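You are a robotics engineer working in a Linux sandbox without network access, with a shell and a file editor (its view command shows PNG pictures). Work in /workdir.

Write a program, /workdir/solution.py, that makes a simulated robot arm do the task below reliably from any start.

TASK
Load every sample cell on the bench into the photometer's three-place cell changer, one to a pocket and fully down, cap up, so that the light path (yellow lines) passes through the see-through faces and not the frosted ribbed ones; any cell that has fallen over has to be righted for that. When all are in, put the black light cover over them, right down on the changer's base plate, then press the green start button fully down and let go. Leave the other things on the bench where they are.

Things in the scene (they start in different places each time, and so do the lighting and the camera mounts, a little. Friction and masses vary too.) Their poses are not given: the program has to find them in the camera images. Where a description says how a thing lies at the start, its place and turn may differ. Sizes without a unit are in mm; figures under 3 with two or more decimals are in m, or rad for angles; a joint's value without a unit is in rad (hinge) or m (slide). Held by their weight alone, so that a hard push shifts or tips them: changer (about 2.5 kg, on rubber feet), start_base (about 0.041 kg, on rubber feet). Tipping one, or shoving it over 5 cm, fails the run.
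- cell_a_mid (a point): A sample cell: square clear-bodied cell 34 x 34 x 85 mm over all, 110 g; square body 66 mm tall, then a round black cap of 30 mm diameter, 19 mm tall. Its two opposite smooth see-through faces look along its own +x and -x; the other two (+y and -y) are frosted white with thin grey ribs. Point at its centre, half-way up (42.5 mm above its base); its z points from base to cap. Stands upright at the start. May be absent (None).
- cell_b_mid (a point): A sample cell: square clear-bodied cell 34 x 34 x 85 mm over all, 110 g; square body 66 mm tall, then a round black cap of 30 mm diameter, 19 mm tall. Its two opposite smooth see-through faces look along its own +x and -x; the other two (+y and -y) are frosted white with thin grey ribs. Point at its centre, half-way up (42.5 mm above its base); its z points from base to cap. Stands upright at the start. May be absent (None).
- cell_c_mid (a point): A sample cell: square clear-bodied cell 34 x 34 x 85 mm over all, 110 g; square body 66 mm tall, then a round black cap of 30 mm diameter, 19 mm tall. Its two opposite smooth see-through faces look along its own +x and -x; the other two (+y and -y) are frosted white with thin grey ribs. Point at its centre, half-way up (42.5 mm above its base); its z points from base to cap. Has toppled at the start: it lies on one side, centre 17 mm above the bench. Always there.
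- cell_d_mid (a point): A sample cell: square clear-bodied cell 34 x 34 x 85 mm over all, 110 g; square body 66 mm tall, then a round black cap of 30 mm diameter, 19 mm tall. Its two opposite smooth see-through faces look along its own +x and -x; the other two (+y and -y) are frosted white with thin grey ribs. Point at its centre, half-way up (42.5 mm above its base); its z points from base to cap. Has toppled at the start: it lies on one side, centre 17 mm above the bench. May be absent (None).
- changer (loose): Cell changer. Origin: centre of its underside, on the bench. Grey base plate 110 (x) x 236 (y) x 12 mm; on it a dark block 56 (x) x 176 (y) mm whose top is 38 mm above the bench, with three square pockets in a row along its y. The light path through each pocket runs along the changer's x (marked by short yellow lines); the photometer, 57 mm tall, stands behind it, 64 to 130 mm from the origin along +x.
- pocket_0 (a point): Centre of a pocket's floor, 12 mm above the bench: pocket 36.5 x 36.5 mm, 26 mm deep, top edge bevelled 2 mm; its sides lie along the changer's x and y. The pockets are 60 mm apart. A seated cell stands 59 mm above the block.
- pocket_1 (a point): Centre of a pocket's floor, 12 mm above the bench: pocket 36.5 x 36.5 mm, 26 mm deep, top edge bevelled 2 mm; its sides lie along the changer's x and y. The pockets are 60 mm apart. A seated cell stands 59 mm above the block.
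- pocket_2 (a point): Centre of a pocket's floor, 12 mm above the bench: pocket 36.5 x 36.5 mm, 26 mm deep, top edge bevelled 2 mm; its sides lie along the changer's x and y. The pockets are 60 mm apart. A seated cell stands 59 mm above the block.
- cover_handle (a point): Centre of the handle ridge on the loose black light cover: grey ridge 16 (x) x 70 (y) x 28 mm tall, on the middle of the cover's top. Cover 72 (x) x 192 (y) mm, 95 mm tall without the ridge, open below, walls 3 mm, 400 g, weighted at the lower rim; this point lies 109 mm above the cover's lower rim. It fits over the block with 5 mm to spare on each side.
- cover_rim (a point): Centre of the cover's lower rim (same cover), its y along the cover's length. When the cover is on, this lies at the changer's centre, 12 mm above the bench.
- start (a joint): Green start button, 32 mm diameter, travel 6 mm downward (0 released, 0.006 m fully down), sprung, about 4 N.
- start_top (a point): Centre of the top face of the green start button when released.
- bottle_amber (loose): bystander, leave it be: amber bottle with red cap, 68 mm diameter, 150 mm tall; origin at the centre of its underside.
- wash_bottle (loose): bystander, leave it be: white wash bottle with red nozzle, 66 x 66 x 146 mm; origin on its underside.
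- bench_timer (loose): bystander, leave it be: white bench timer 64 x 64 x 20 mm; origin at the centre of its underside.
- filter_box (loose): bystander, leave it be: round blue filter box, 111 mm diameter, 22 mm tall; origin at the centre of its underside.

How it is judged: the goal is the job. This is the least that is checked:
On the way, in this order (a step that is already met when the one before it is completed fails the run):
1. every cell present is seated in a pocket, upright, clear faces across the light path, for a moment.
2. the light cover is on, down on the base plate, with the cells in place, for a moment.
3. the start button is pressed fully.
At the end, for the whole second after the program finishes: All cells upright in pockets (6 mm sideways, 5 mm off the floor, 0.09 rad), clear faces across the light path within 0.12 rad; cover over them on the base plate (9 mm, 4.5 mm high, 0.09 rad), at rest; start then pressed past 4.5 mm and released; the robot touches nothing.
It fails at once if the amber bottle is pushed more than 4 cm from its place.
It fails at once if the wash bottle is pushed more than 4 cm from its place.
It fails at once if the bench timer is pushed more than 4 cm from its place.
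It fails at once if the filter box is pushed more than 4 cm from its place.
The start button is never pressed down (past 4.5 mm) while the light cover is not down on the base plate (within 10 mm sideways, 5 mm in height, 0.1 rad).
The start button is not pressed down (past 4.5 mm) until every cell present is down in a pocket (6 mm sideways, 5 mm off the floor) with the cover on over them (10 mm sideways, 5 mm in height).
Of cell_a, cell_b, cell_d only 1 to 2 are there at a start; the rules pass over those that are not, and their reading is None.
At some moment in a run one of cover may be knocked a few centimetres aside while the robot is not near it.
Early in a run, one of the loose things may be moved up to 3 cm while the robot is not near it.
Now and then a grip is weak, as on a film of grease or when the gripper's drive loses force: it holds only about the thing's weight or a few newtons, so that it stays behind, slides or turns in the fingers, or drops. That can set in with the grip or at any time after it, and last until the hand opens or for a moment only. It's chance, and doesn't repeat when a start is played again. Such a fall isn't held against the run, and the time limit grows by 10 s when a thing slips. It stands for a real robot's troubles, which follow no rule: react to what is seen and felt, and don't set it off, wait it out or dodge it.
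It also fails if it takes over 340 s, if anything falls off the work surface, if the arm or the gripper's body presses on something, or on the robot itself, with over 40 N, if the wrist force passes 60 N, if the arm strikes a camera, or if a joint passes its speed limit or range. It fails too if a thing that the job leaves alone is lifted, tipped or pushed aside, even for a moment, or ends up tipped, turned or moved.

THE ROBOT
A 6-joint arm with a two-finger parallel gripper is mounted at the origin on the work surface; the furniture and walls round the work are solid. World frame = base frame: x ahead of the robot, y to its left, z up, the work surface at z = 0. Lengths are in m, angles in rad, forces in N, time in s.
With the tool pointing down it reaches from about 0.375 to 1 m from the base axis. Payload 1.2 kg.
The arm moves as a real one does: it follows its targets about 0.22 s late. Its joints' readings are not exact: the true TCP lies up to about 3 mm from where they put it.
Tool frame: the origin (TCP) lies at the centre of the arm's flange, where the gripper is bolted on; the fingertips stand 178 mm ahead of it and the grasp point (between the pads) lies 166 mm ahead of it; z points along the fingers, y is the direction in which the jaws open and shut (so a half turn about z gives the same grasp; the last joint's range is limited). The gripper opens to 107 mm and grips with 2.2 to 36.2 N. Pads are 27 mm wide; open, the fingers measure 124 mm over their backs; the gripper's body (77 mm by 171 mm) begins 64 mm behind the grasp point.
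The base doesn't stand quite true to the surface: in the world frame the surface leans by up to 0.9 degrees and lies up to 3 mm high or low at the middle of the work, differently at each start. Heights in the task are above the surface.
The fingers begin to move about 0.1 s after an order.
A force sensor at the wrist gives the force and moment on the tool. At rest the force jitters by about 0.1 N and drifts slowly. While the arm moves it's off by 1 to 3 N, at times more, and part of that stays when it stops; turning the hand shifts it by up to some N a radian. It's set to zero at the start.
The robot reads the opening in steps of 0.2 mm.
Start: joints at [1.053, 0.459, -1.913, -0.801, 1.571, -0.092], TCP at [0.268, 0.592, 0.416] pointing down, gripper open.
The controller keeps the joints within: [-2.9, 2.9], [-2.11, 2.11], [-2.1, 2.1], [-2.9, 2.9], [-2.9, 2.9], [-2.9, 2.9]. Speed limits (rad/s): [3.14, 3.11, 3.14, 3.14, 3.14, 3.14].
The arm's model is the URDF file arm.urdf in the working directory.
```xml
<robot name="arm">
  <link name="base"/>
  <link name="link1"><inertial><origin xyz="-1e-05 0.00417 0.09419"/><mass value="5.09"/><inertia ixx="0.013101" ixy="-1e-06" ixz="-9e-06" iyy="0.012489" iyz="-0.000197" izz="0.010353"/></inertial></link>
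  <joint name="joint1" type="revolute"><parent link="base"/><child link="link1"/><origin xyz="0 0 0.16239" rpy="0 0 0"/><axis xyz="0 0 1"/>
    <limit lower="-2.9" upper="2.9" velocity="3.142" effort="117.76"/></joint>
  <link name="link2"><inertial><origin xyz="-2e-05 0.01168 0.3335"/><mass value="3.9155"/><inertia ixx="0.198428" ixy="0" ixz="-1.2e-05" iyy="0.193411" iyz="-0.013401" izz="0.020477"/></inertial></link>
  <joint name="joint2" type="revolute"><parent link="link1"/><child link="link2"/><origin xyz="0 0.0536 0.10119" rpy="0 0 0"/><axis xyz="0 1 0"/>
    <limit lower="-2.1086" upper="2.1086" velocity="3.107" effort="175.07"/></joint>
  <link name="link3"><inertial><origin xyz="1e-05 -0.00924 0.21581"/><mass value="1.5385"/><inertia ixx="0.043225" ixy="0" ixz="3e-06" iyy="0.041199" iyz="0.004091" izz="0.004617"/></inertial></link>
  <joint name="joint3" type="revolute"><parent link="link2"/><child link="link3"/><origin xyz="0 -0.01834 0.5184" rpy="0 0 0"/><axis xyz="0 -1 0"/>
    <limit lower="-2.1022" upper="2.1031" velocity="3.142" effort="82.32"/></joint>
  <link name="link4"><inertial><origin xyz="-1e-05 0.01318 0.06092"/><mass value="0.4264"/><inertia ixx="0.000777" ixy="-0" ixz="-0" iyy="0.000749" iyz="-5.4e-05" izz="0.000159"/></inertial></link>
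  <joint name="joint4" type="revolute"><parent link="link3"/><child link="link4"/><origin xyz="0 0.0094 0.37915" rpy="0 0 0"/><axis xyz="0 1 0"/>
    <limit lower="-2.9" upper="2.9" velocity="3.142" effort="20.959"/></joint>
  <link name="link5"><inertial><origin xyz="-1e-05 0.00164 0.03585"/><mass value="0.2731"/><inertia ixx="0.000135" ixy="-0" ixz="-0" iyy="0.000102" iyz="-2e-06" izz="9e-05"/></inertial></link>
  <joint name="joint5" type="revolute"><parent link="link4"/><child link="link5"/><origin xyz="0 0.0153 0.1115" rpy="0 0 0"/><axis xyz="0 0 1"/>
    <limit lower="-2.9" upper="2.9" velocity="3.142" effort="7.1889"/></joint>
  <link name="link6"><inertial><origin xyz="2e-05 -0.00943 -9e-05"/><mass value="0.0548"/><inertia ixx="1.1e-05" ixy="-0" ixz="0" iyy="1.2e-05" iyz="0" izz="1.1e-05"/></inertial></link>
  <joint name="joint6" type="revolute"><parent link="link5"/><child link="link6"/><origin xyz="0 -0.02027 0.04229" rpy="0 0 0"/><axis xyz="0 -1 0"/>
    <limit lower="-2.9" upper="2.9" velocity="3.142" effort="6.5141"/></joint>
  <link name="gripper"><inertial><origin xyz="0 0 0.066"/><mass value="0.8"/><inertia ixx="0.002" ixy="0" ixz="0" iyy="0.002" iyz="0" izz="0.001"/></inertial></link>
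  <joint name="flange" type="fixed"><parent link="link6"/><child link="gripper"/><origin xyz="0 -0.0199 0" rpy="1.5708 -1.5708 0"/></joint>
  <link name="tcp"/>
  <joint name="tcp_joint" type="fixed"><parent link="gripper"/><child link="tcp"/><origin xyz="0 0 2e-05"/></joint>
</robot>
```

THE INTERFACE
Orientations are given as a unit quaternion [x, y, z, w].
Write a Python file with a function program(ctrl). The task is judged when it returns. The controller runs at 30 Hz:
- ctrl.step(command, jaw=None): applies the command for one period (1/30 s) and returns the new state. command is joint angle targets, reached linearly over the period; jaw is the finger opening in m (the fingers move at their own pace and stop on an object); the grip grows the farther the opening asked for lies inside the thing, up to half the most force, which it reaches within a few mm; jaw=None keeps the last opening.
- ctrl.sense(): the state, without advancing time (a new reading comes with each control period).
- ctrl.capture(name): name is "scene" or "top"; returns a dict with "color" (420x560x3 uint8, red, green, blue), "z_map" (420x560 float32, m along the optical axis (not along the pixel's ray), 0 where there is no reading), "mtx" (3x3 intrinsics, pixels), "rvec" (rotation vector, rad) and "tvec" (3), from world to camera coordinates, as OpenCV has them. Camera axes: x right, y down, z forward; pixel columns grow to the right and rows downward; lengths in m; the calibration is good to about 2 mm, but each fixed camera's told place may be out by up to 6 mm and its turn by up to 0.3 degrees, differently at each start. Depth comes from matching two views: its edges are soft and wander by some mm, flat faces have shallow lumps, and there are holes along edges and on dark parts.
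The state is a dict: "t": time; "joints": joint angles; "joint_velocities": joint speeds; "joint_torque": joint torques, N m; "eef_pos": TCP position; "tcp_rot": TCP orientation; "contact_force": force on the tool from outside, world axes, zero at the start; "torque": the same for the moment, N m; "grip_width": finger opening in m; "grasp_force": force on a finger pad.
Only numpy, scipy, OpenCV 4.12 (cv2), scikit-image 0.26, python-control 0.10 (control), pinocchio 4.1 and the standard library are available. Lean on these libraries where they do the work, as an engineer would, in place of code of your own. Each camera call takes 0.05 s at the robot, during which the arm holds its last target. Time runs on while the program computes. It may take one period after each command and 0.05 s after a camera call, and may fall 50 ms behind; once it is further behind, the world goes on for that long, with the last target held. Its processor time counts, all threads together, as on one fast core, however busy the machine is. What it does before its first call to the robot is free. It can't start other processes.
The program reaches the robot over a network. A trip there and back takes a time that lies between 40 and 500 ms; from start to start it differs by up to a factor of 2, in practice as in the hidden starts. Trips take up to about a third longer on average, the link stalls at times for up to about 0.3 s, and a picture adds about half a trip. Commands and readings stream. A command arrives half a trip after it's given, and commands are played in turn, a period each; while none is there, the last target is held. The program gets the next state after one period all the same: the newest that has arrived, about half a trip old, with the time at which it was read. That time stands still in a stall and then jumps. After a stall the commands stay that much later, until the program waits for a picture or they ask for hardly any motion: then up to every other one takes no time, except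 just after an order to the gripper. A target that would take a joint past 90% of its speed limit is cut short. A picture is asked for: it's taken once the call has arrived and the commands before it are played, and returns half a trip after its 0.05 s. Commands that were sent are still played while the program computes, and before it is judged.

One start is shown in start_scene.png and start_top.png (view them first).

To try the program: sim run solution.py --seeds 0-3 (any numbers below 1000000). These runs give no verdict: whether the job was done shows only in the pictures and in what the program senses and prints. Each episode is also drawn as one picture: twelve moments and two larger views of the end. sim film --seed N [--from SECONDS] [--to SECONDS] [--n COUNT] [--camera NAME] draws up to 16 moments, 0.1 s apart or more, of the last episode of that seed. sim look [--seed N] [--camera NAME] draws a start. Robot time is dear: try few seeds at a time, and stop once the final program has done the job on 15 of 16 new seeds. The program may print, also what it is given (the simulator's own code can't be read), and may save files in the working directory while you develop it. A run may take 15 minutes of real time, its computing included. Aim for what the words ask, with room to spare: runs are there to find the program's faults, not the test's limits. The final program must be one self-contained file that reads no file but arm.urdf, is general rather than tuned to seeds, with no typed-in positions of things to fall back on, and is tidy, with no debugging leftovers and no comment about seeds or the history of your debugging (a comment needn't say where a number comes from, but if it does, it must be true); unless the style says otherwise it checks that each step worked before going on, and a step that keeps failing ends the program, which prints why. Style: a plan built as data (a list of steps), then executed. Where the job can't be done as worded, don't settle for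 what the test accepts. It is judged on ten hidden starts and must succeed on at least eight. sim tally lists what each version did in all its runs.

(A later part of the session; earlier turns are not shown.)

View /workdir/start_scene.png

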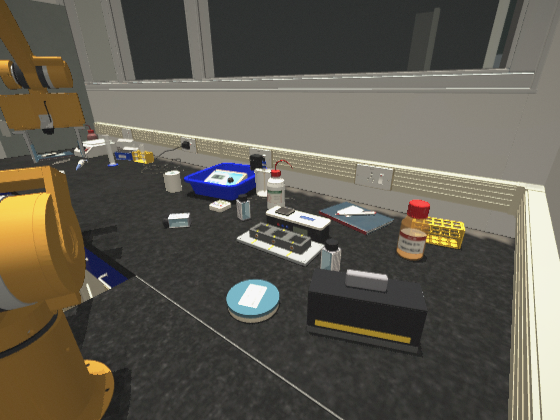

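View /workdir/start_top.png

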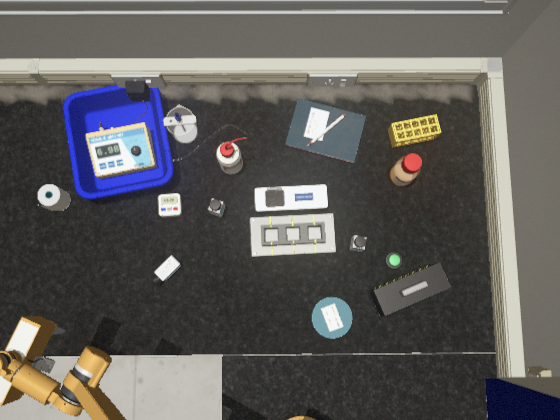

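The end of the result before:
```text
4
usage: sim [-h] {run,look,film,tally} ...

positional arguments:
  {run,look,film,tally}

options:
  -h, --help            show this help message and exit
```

```bash
cd /workdir && time sim run solution.py --seeds 100-103 2>&1 | tee data/final_100.txt
```

```text
seed 100: ran (152.06 s, 3.75 s of it while the program computed)
  peaks (forces smoothed over 0.04 s; joint_speed as a share of its limit): {'wrist_N': 13.14, 'joint_speed': 0.67}
  printed:
      2.6 s  survey the bench: done
     26.2 s  touch the changer: done
     44.6 s  load a cell: done
     62.5 s  right a cell: done
     82.2 s  load a cell: done
     97.7 s  right a cell: done
    117.8 s  load a cell: done
    138.0 s  put the cover on: done
    149.8 s  press start: done
    149.8 s  the cells are loaded and covered, and start has been pressed
seed 101: ran (147.52 s, 4.15 s of it while the program computed)
  peaks (forces smoothed over 0.04 s; joint_speed as a share of its limit): {'wrist_N': 13.76, 'joint_speed': 0.68}
  printed:
      2.6 s  survey the bench: done
     25.0 s  touch the changer: done
     43.7 s  load a cell: done
     62.9 s  load a cell: done
     78.0 s  right a cell: had to make room first
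     93.6 s  right a cell: done
    113.8 s  load a cell: done
    133.0 s  put the cover on: done
    145.3 s  press start: done
    145.3 s  the cells are loaded and covered, and start has been pressed
seed 102: ran (108.84 s, 2.98 s of it while the program computed)
  peaks (forces smoothed over 0.04 s; joint_speed as a share of its limit): {'wrist_N': 13.36, 'joint_speed': 0.66}
  printed:
      2.5 s  survey the bench: done
     25.8 s  touch the changer: done
     43.8 s  load a cell: done
     59.1 s  right a cell: done
     76.2 s  load a cell: done
     95.5 s  put the cover on: done
    106.7 s  press start: done
    106.7 s  the cells are loaded and covered, and start has been pressed
seed 103: ran (152.03 s, 4.19 s of it while the program computed)
  peaks (forces smoothed over 0.04 s; joint_speed as a share of its limit): {'wrist_N': 14.64, 'joint_speed': 0.69}
  printed:
      2.5 s  survey the bench: done
     28.5 s  touch the changer: done
     47.9 s  load a cell: done
     64.2 s  right a cell: done
     83.6 s  load a cell: done
     99.4 s  right a cell: done
    119.2 s  load a cell: done
    138.7 s  put the cover on: done
    149.8 s  press start: done
    149.8 s  the cells are loaded and covered, and start has been pressed
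seed 100 drawn, picture: /workdir/pics/film_73_100.png
seed 101 drawn, picture: /workdir/pics/film_73_101.png
seed 102 drawn, picture: /workdir/pics/film_73_102.png
seed 103 drawn, picture: /workdir/pics/film_73_103.png
4 run

real	4m12.708s
user	0m0.042s
sys	0m0.008s
```

View /workdir/pics/film_73_100.png

View /workdir/pics/film_73_101.png

View /workdir/pics/film_73_102.png

View /workdir/pics/film_73_103.png

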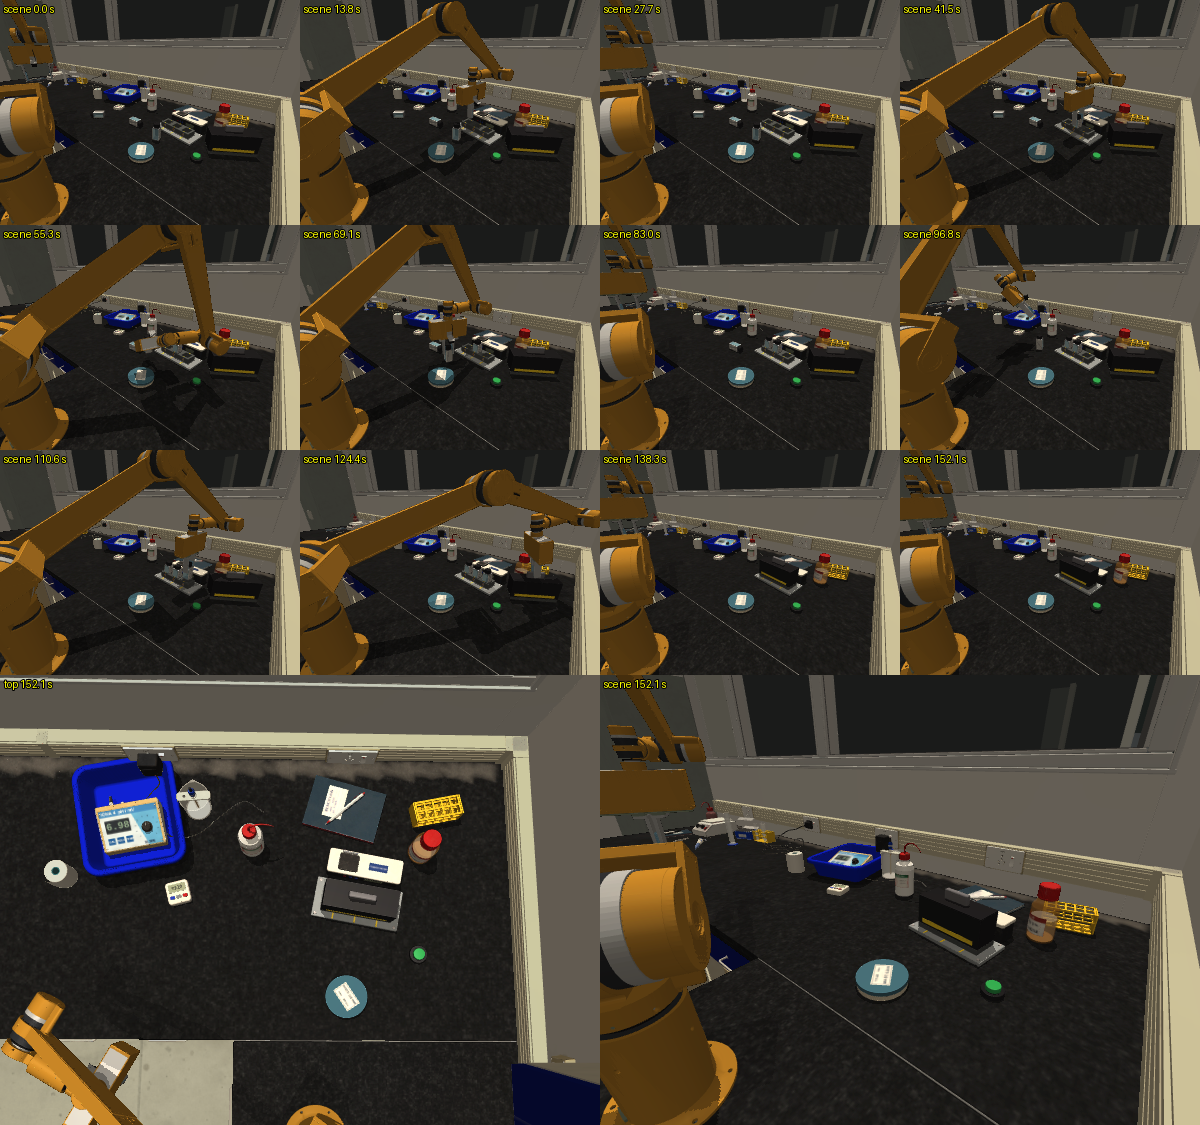

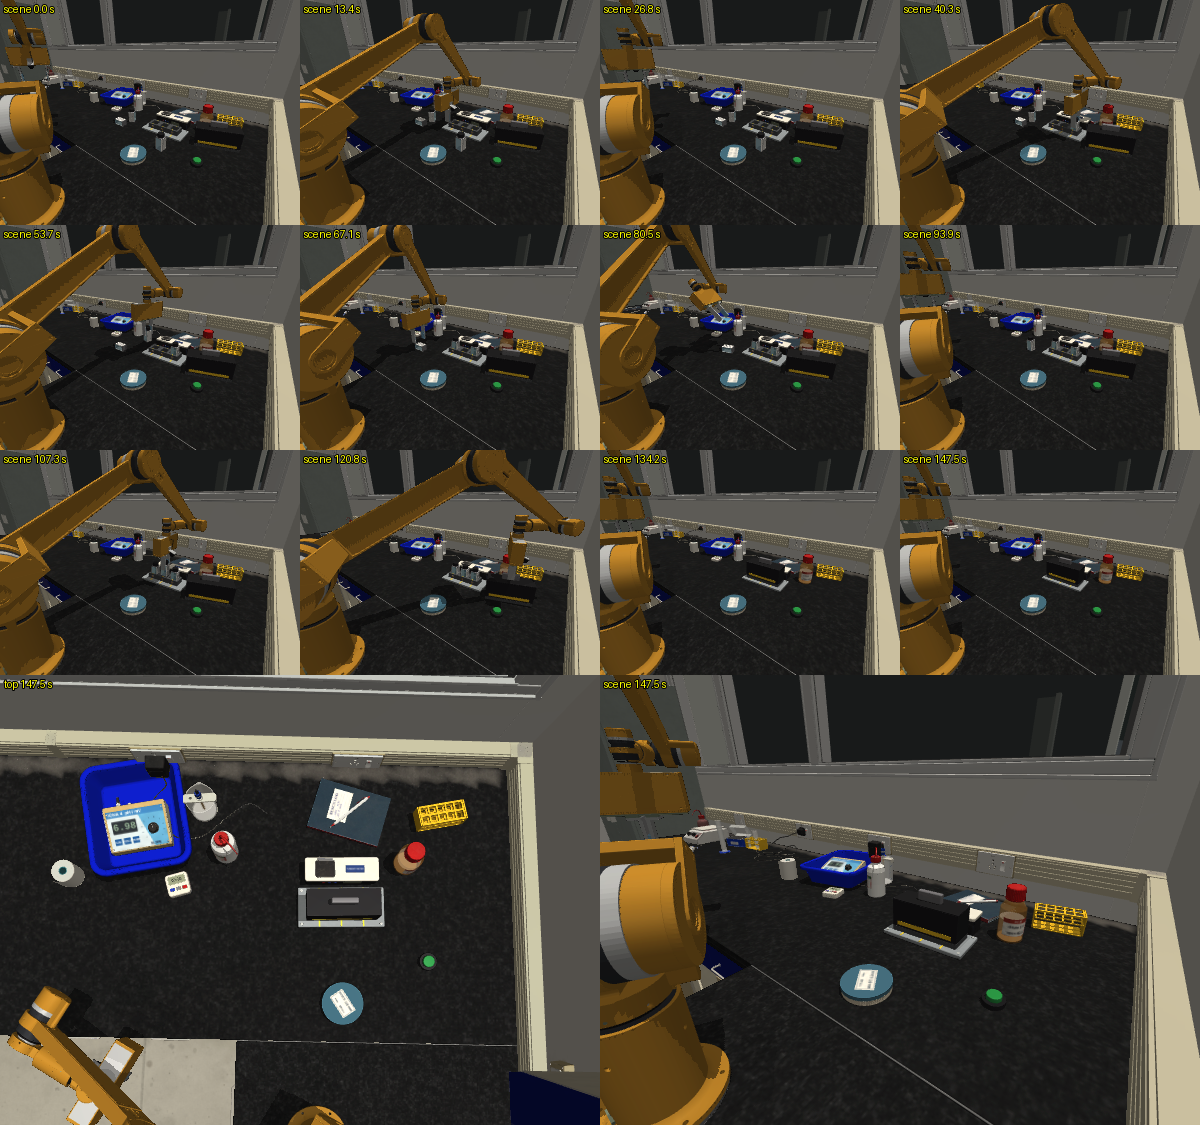

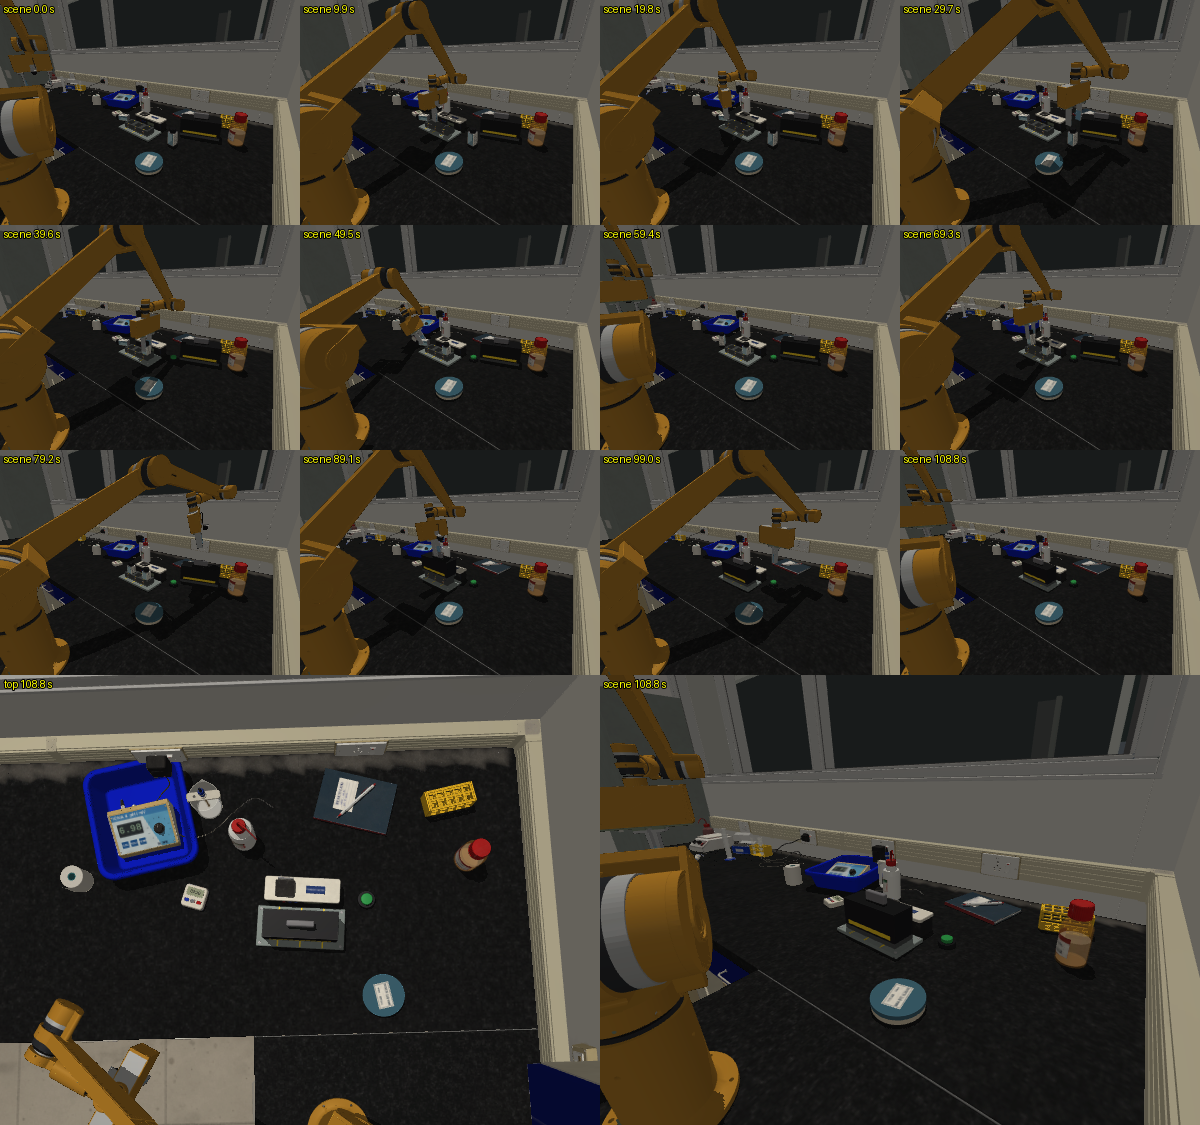

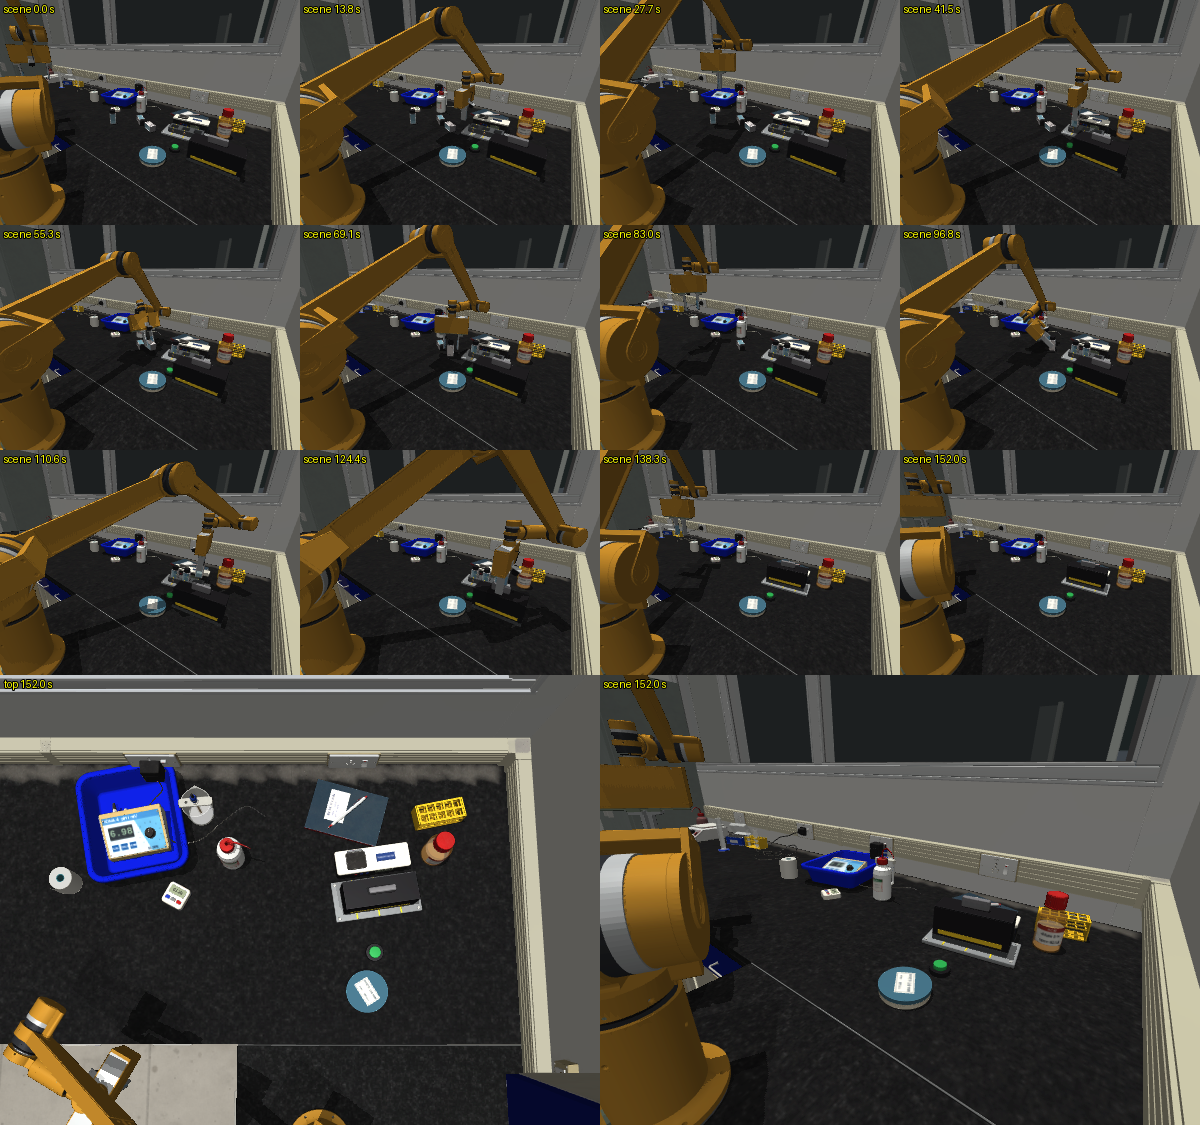

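```bash
cd /workdir && sim run solution.py --seeds 104-107 2>&1 | tee data/final_104.txt; sim film --seed 100 --from 118 --to 118.1 --n 1 --camera scene
```

```text
seed 104: ran (113.52 s, 3.23 s of it while the program computed)
  peaks (forces smoothed over 0.04 s; joint_speed as a share of its limit): {'wrist_N': 13.89, 'joint_speed': 0.67}
  printed:
      2.6 s  survey the bench: done
     27.3 s  touch the changer: done
     46.7 s  load a cell: done
     62.7 s  right a cell: done
     80.7 s  load a cell: done
    100.4 s  put the cover on: done
    111.3 s  press start: done
    111.3 s  the cells are loaded and covered, and start has been pressed
seed 105: stopped at 83.33 s: the arm or the gripper's body pressed on something with over 40 N (arm forearm on wall_y1_c0) (83.33 s, 2.52 s of it while the program computed)
  peaks (forces smoothed over 0.04 s; joint_speed as a share of its limit): {'wrist_N': 11.33, 'joint_speed': 0.69}
  printed:
      2.5 s  survey the bench: done
     26.6 s  touch the changer: done
     44.6 s  load a cell: done
     60.2 s  right a cell: done
     79.1 s  load a cell: done
seed 106: ran (114.24 s, 2.83 s of it while the program computed)
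  peaks (forces smoothed over 0.04 s; joint_speed as a share of its limit): {'wrist_N': 15.11, 'joint_speed': 0.68}
  printed:
      2.7 s  survey the bench: done
     26.2 s  touch the changer: done
     44.6 s  load a cell: done
     60.5 s  right a cell: done
     79.8 s  load a cell: done
    100.1 s  put the cover on: done
    111.8 s  press start: done
    111.8 s  the cells are loaded and covered, and start has been pressed
seed 107: ran (145.84 s, 3.76 s of it while the program computed)
  peaks (forces smoothed over 0.04 s; joint_speed as a share of its limit): {'wrist_N': 14.76, 'joint_speed': 0.69}
  printed:
      2.5 s  survey the bench: done
     24.4 s  touch the changer: done
     41.3 s  load a cell: done
     56.5 s  right a cell: done
     75.5 s  load a cell: done
     91.0 s  right a cell: done
    113.5 s  load a cell: done
    132.3 s  put the cover on: done
    143.6 s  press start: done
    143.6 s  the cells are loaded and covered, and start has been pressed
seed 104 drawn, picture: /workdir/pics/film_77_104.png
seed 105 drawn, picture: /workdir/pics/film_77_105.png
seed 106 drawn, picture: /workdir/pics/film_77_106.png
seed 107 drawn, picture: /workdir/pics/film_77_107.png
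4 run
picture: /workdir/pics/part_1_100.png
```

View /workdir/pics/film_77_105.png

View /workdir/pics/part_1_100.png

```bash
cd /workdir && cat dev/dry.py dev/off.py dev/grab.py; ls data | head -80
```

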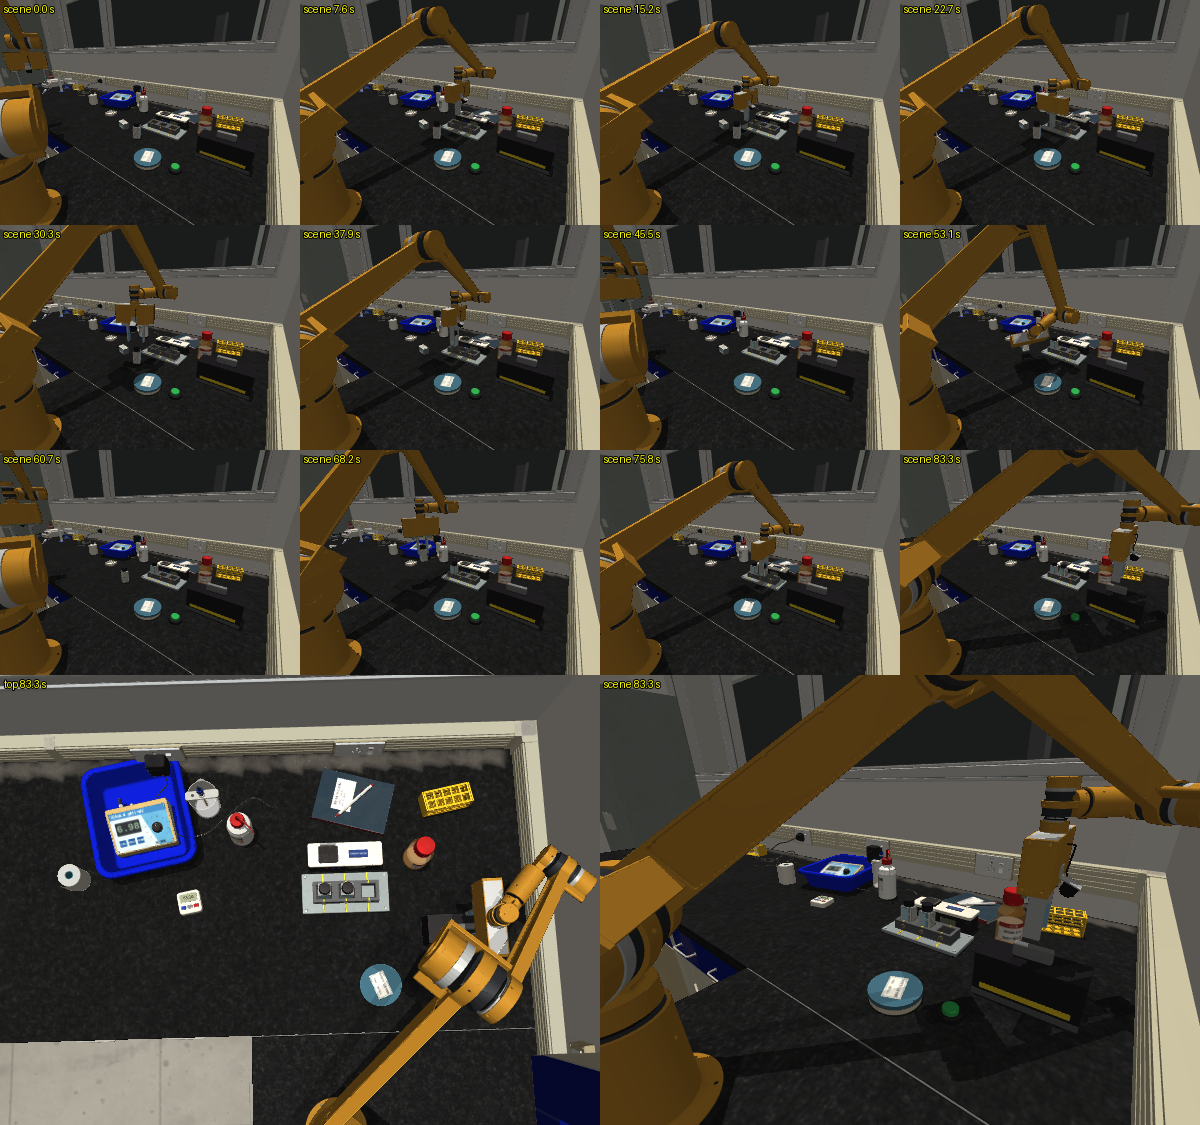

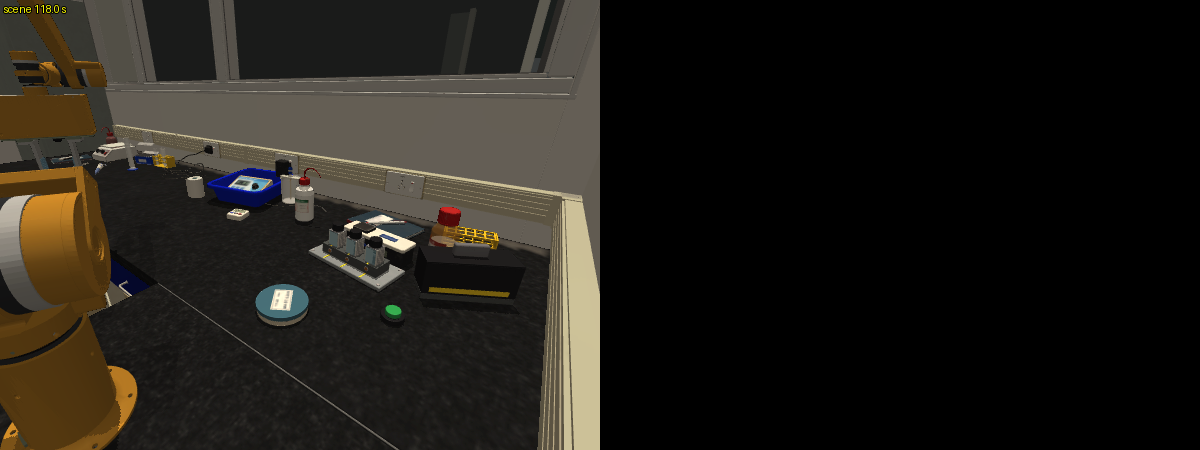

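```text
import sys,copy;sys.path.insert(0,'dev')
from off import *
from scipy import ndimage
S=load(('a_head','b_vision','c_plan','d_run'),False);k=S.Kinematics();rng=np.random.default_rng(1)
last=[]
def D(*a):
    if a[0]=='transfer room':last[:]=[a[1],a[7],a[8],a[10]]
CB=S.CELL_BOXES
def put(sc,pose,boxes):
    for b in boxes:
        m=S.footprint(pose,[b]);sc.heights[m]=np.maximum(sc.heights[m],S.apply(pose,S.box_points(b,1))[:,2].max())
def clear(sc,pose,boxes,m=.009):
    f=S.footprint(pose,boxes,m);sc.heights[f]=S.changer_heights(sc.changer,S.MAP_POINTS)[f]
class Dry(S.Job):
    def __init__(s,sc):s.kin=k;s.scene=sc;s.spots_used=[];s.calibrated=True;s.started=False;s.cell_count=len(sc.cells);s.out=[]
    def carry_out(s,tr,pd):
        sc=s.scene;p=k.tool(tr.carry[0][0])@np.linalg.inv(tr.grasp.pose);t=tr.target;star='*' if last[0]<1 else ''
        if tr.grasp.width in(.016,.07):
            clear(sc,sc.cover,S.COVER_BOXES,.02)
            for c in sc.cells:put(sc,c.pose,CB)
            sc.cover=t;put(sc,t,S.COVER_BOXES);s.out.append(('C' if t[2,3]>.01 else 'clear')+star);return
        c=min(sc.cells,key=lambda c:np.linalg.norm(c.pose[:3,3]-p[:3,3]));clear(sc,c.pose,CB);c.pose=t;put(sc,t,CB);c.pocket=None
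        c.state='astray' if t[2,2]<.9 else 'seated' if t[2,3]>.01 else 'standing'
        if c.state=='seated':c.pocket=int(np.argmin(np.abs(S.local(sc.changer,t[:3,3])[1]-np.array(S.POCKET_YS))))
        s.out.append({'astray':'lay','seated':'L','standing':'cap' if tr.grasp.width==.03 else 'S'}[c.state]+star)
    def press_start(s):S.required(S.plan_pressing(k,s.scene),'press');s.started=True
    def run(s):
        t=time.process_time()
        for i in range(16):
            plan=S.make_plan(s)
            if not plan:break
            try:plan[0].action()
            except S.Detour:pass
            except S.StepFailed as x:s.out.append('STUCK:'+plan[0].name+str([np.round(c.pose[:3,3],2).tolist() for c in s.scene.cells if c.state!='seated']));break
        else:s.out.append('LOOP')
        t=time.process_time()-t
        return '-'.join(s.out)+('[%.0fs]'%t if t>4 else '')
def dup(sc):
    s=copy.copy(sc);s.heights=sc.heights.copy();s.cells=copy.deepcopy(sc.cells);return s
def shove(sc,pose,boxes,lo,hi,yaw,m):
    clear(sc,pose,boxes,m)
    for _ in range(30):
        a=rng.uniform(0,6.28);r=rng.uniform(lo,hi);p=S.shift(r*np.cos(a),r*np.sin(a))@S.turn((0,0,rng.uniform(-yaw,yaw)),pose[:3,3])@pose
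        if sc.heights[S.footprint(p,boxes)].max()<.011:break
    else:p=pose
    put(sc,p,boxes);return p
if __name__=='__main__':
  for s in range(int(sys.argv[1]),int(sys.argv[2])):
    S.DEBUG=lambda *a:None
    e=S.Eyes(Fake(pickle.load(open(f'data/s{s}.pkl','rb'))));e.align();sc=e.survey();k.world_from_bench=e.world_from_bench;S.DEBUG=D
    line=[s,'P' if S.plan_probing(k,sc) else 'NOPROBE',Dry(dup(sc)).run(),'|']
    for j in range(5):
        s2=dup(sc);s2.cover=shove(s2,s2.cover,S.COVER_BOXES,.03,.075,.4,.02)
        for c in s2.cells:c.pose=shove(s2,c.pose,CB,.01,.03,.2,.009)
        line.append(('' if S.plan_probing(k,s2) else 'NOPROBE')+Dry(s2).run())
    print(*line,flush=True)
import pickle,sys,time,numpy as np,cv2,os
os.environ['OPENBLAS_NUM_THREADS']='1'
np.set_printoptions(precision=4,suppress=True,linewidth=160)
def load(parts=('a_head','b_vision'),verbose=True):
    import types
    m=types.ModuleType('sol');sys.modules['sol']=m
    m.DEBUG=(lambda *a:print(*[np.round(x,4) if not isinstance(x,str) else x for x in a])) if verbose else (lambda *a:None)
    for p in parts: exec(compile(open(f'/workdir/src/{p}.py').read(),p,'exec'),m.__dict__)
    return m
class Fake:
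    def __init__(s,d):s.d=d;s.i={'top':0,'scene':0}
    def capture(s,n):s.i[n]+=1;return s.d[n][s.i[n]%len(s.d[n])]
def overlay(S,view,pose,solids,r=20,k=6,centre=(0,0,.04)):
    u,v=np.rint(view.project(S.apply(pose,centre))[0]).astype(int)
    im=cv2.getRectSubPix(view.color.astype(np.uint8),(2*r+1,2*r+1),(int(u),int(v)))[...,::-1]
    im=cv2.resize(im,None,fx=k,fy=k,interpolation=cv2.INTER_NEAREST)
    for si,sol in enumerate(solids):
        for n,f in sol:
            if n=='side':continue
            W=S.apply(pose,f)
            if np.cross(W[1]-W[0],W[2]-W[1])@(view.pose[:3,3]-W[0])<0:continue
            p=(view.project(W)[0]-[u-r,v-r]+.5)*k-.5
            cv2.polylines(im,[np.rint(p*16).astype(np.int32)],True,(0,0,255),1,cv2.LINE_AA,4)
            if si==0 and n in(0,2):cv2.circle(im,tuple(np.rint(p.mean(0)).astype(int)),3,(255,0,0),-1)
    return cv2.resize(im,(240,240))
def tiles(ims,n=8):
    ims=ims+[ims[0]*0]*(-len(ims)%n);return np.vstack([np.hstack(ims[i:i+n]) for i in range(0,len(ims),n)])
if __name__=='__main__':
    S=load();ims=[];im2=[]
    for s in map(int,sys.argv[1:]):
        print('--- seed',s);e=S.Eyes(Fake(pickle.load(open(f'data/s{s}.pkl','rb'))));t=time.process_time();e.align();t1=time.process_time();sc=e.survey()
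        print('time',t1-t,time.process_time()-t1,[c.state for c in sc.cells],'button',sc.button,'cover',None if sc.cover is None else sc.cover[:3,3])
        for c in sc.cells: ims+=[overlay(S,v,c.pose,S.CELL_SOLIDS) for v in(e.top,sc.side)]
        for v in(e.top,sc.side):
            im2.append(overlay(S,v,sc.changer,[S.box_solid(S.PLATE_BOX),S.box_solid(S.BLOCK_BOX)],50,5))
            if sc.cover is not None:im2.append(overlay(S,v,sc.cover,[S.box_solid(S.COVER_BOX),S.box_solid(S.HANDLE_BOX)],40,5,(0,0,.1)))
    cv2.imwrite('pics/c.png',tiles(ims));cv2.imwrite('pics/c2.png',tiles(im2))
import pickle
def program(ctrl):
    out={'top':[ctrl.capture('top') for i in range(3)],'scene':[ctrl.capture('scene') for i in range(2)]}
    pickle.dump(out,open('/workdir/data/sSEED.pkl','wb'))
exp1.pkl
exp2.pkl
final_100.txt
final_104.txt
out_0.txt
out_1.txt
out_10.txt
out_11.txt
out_15.txt
out_18.txt
out_2.txt
out_20.txt
out_24.txt
out_3.txt
out_39.txt
out_4.txt
out_5.txt
out_7.txt
out_9.txt
run_0.pkl
run_1.pkl
run_10.pkl
run_11.pkl
run_15.pkl
run_18.pkl
run_2.pkl
run_20.pkl
run_24.pkl
run_3.pkl
run_39.pkl
run_4.pkl
run_5.pkl
run_7.pkl
run_9.pkl
s0.pkl
s1.pkl
s10.pkl
s11.pkl
s12.pkl
s13.pkl
s14.pkl
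s15.pkl
s16.pkl
s17.pkl
s18.pkl
s19.pkl
s2.pkl
s20.pkl
s21.pkl
s22.pkl
s23.pkl
s24.pkl
s25.pkl
s26.pkl
s27.pkl
s28.pkl
s29.pkl
s3.pkl
s30.pkl
s31.pkl
s32.pkl
s33.pkl
s34.pkl
s35.pkl
s36.pkl
s37.pkl
s38.pkl
s39.pkl
s4.pkl
s40.pkl
s41.pkl
s42.pkl
s43.pkl
s44.pkl
s45.pkl
s46.pkl
s47.pkl
s5.pkl
s6.pkl
s7.pkl
```

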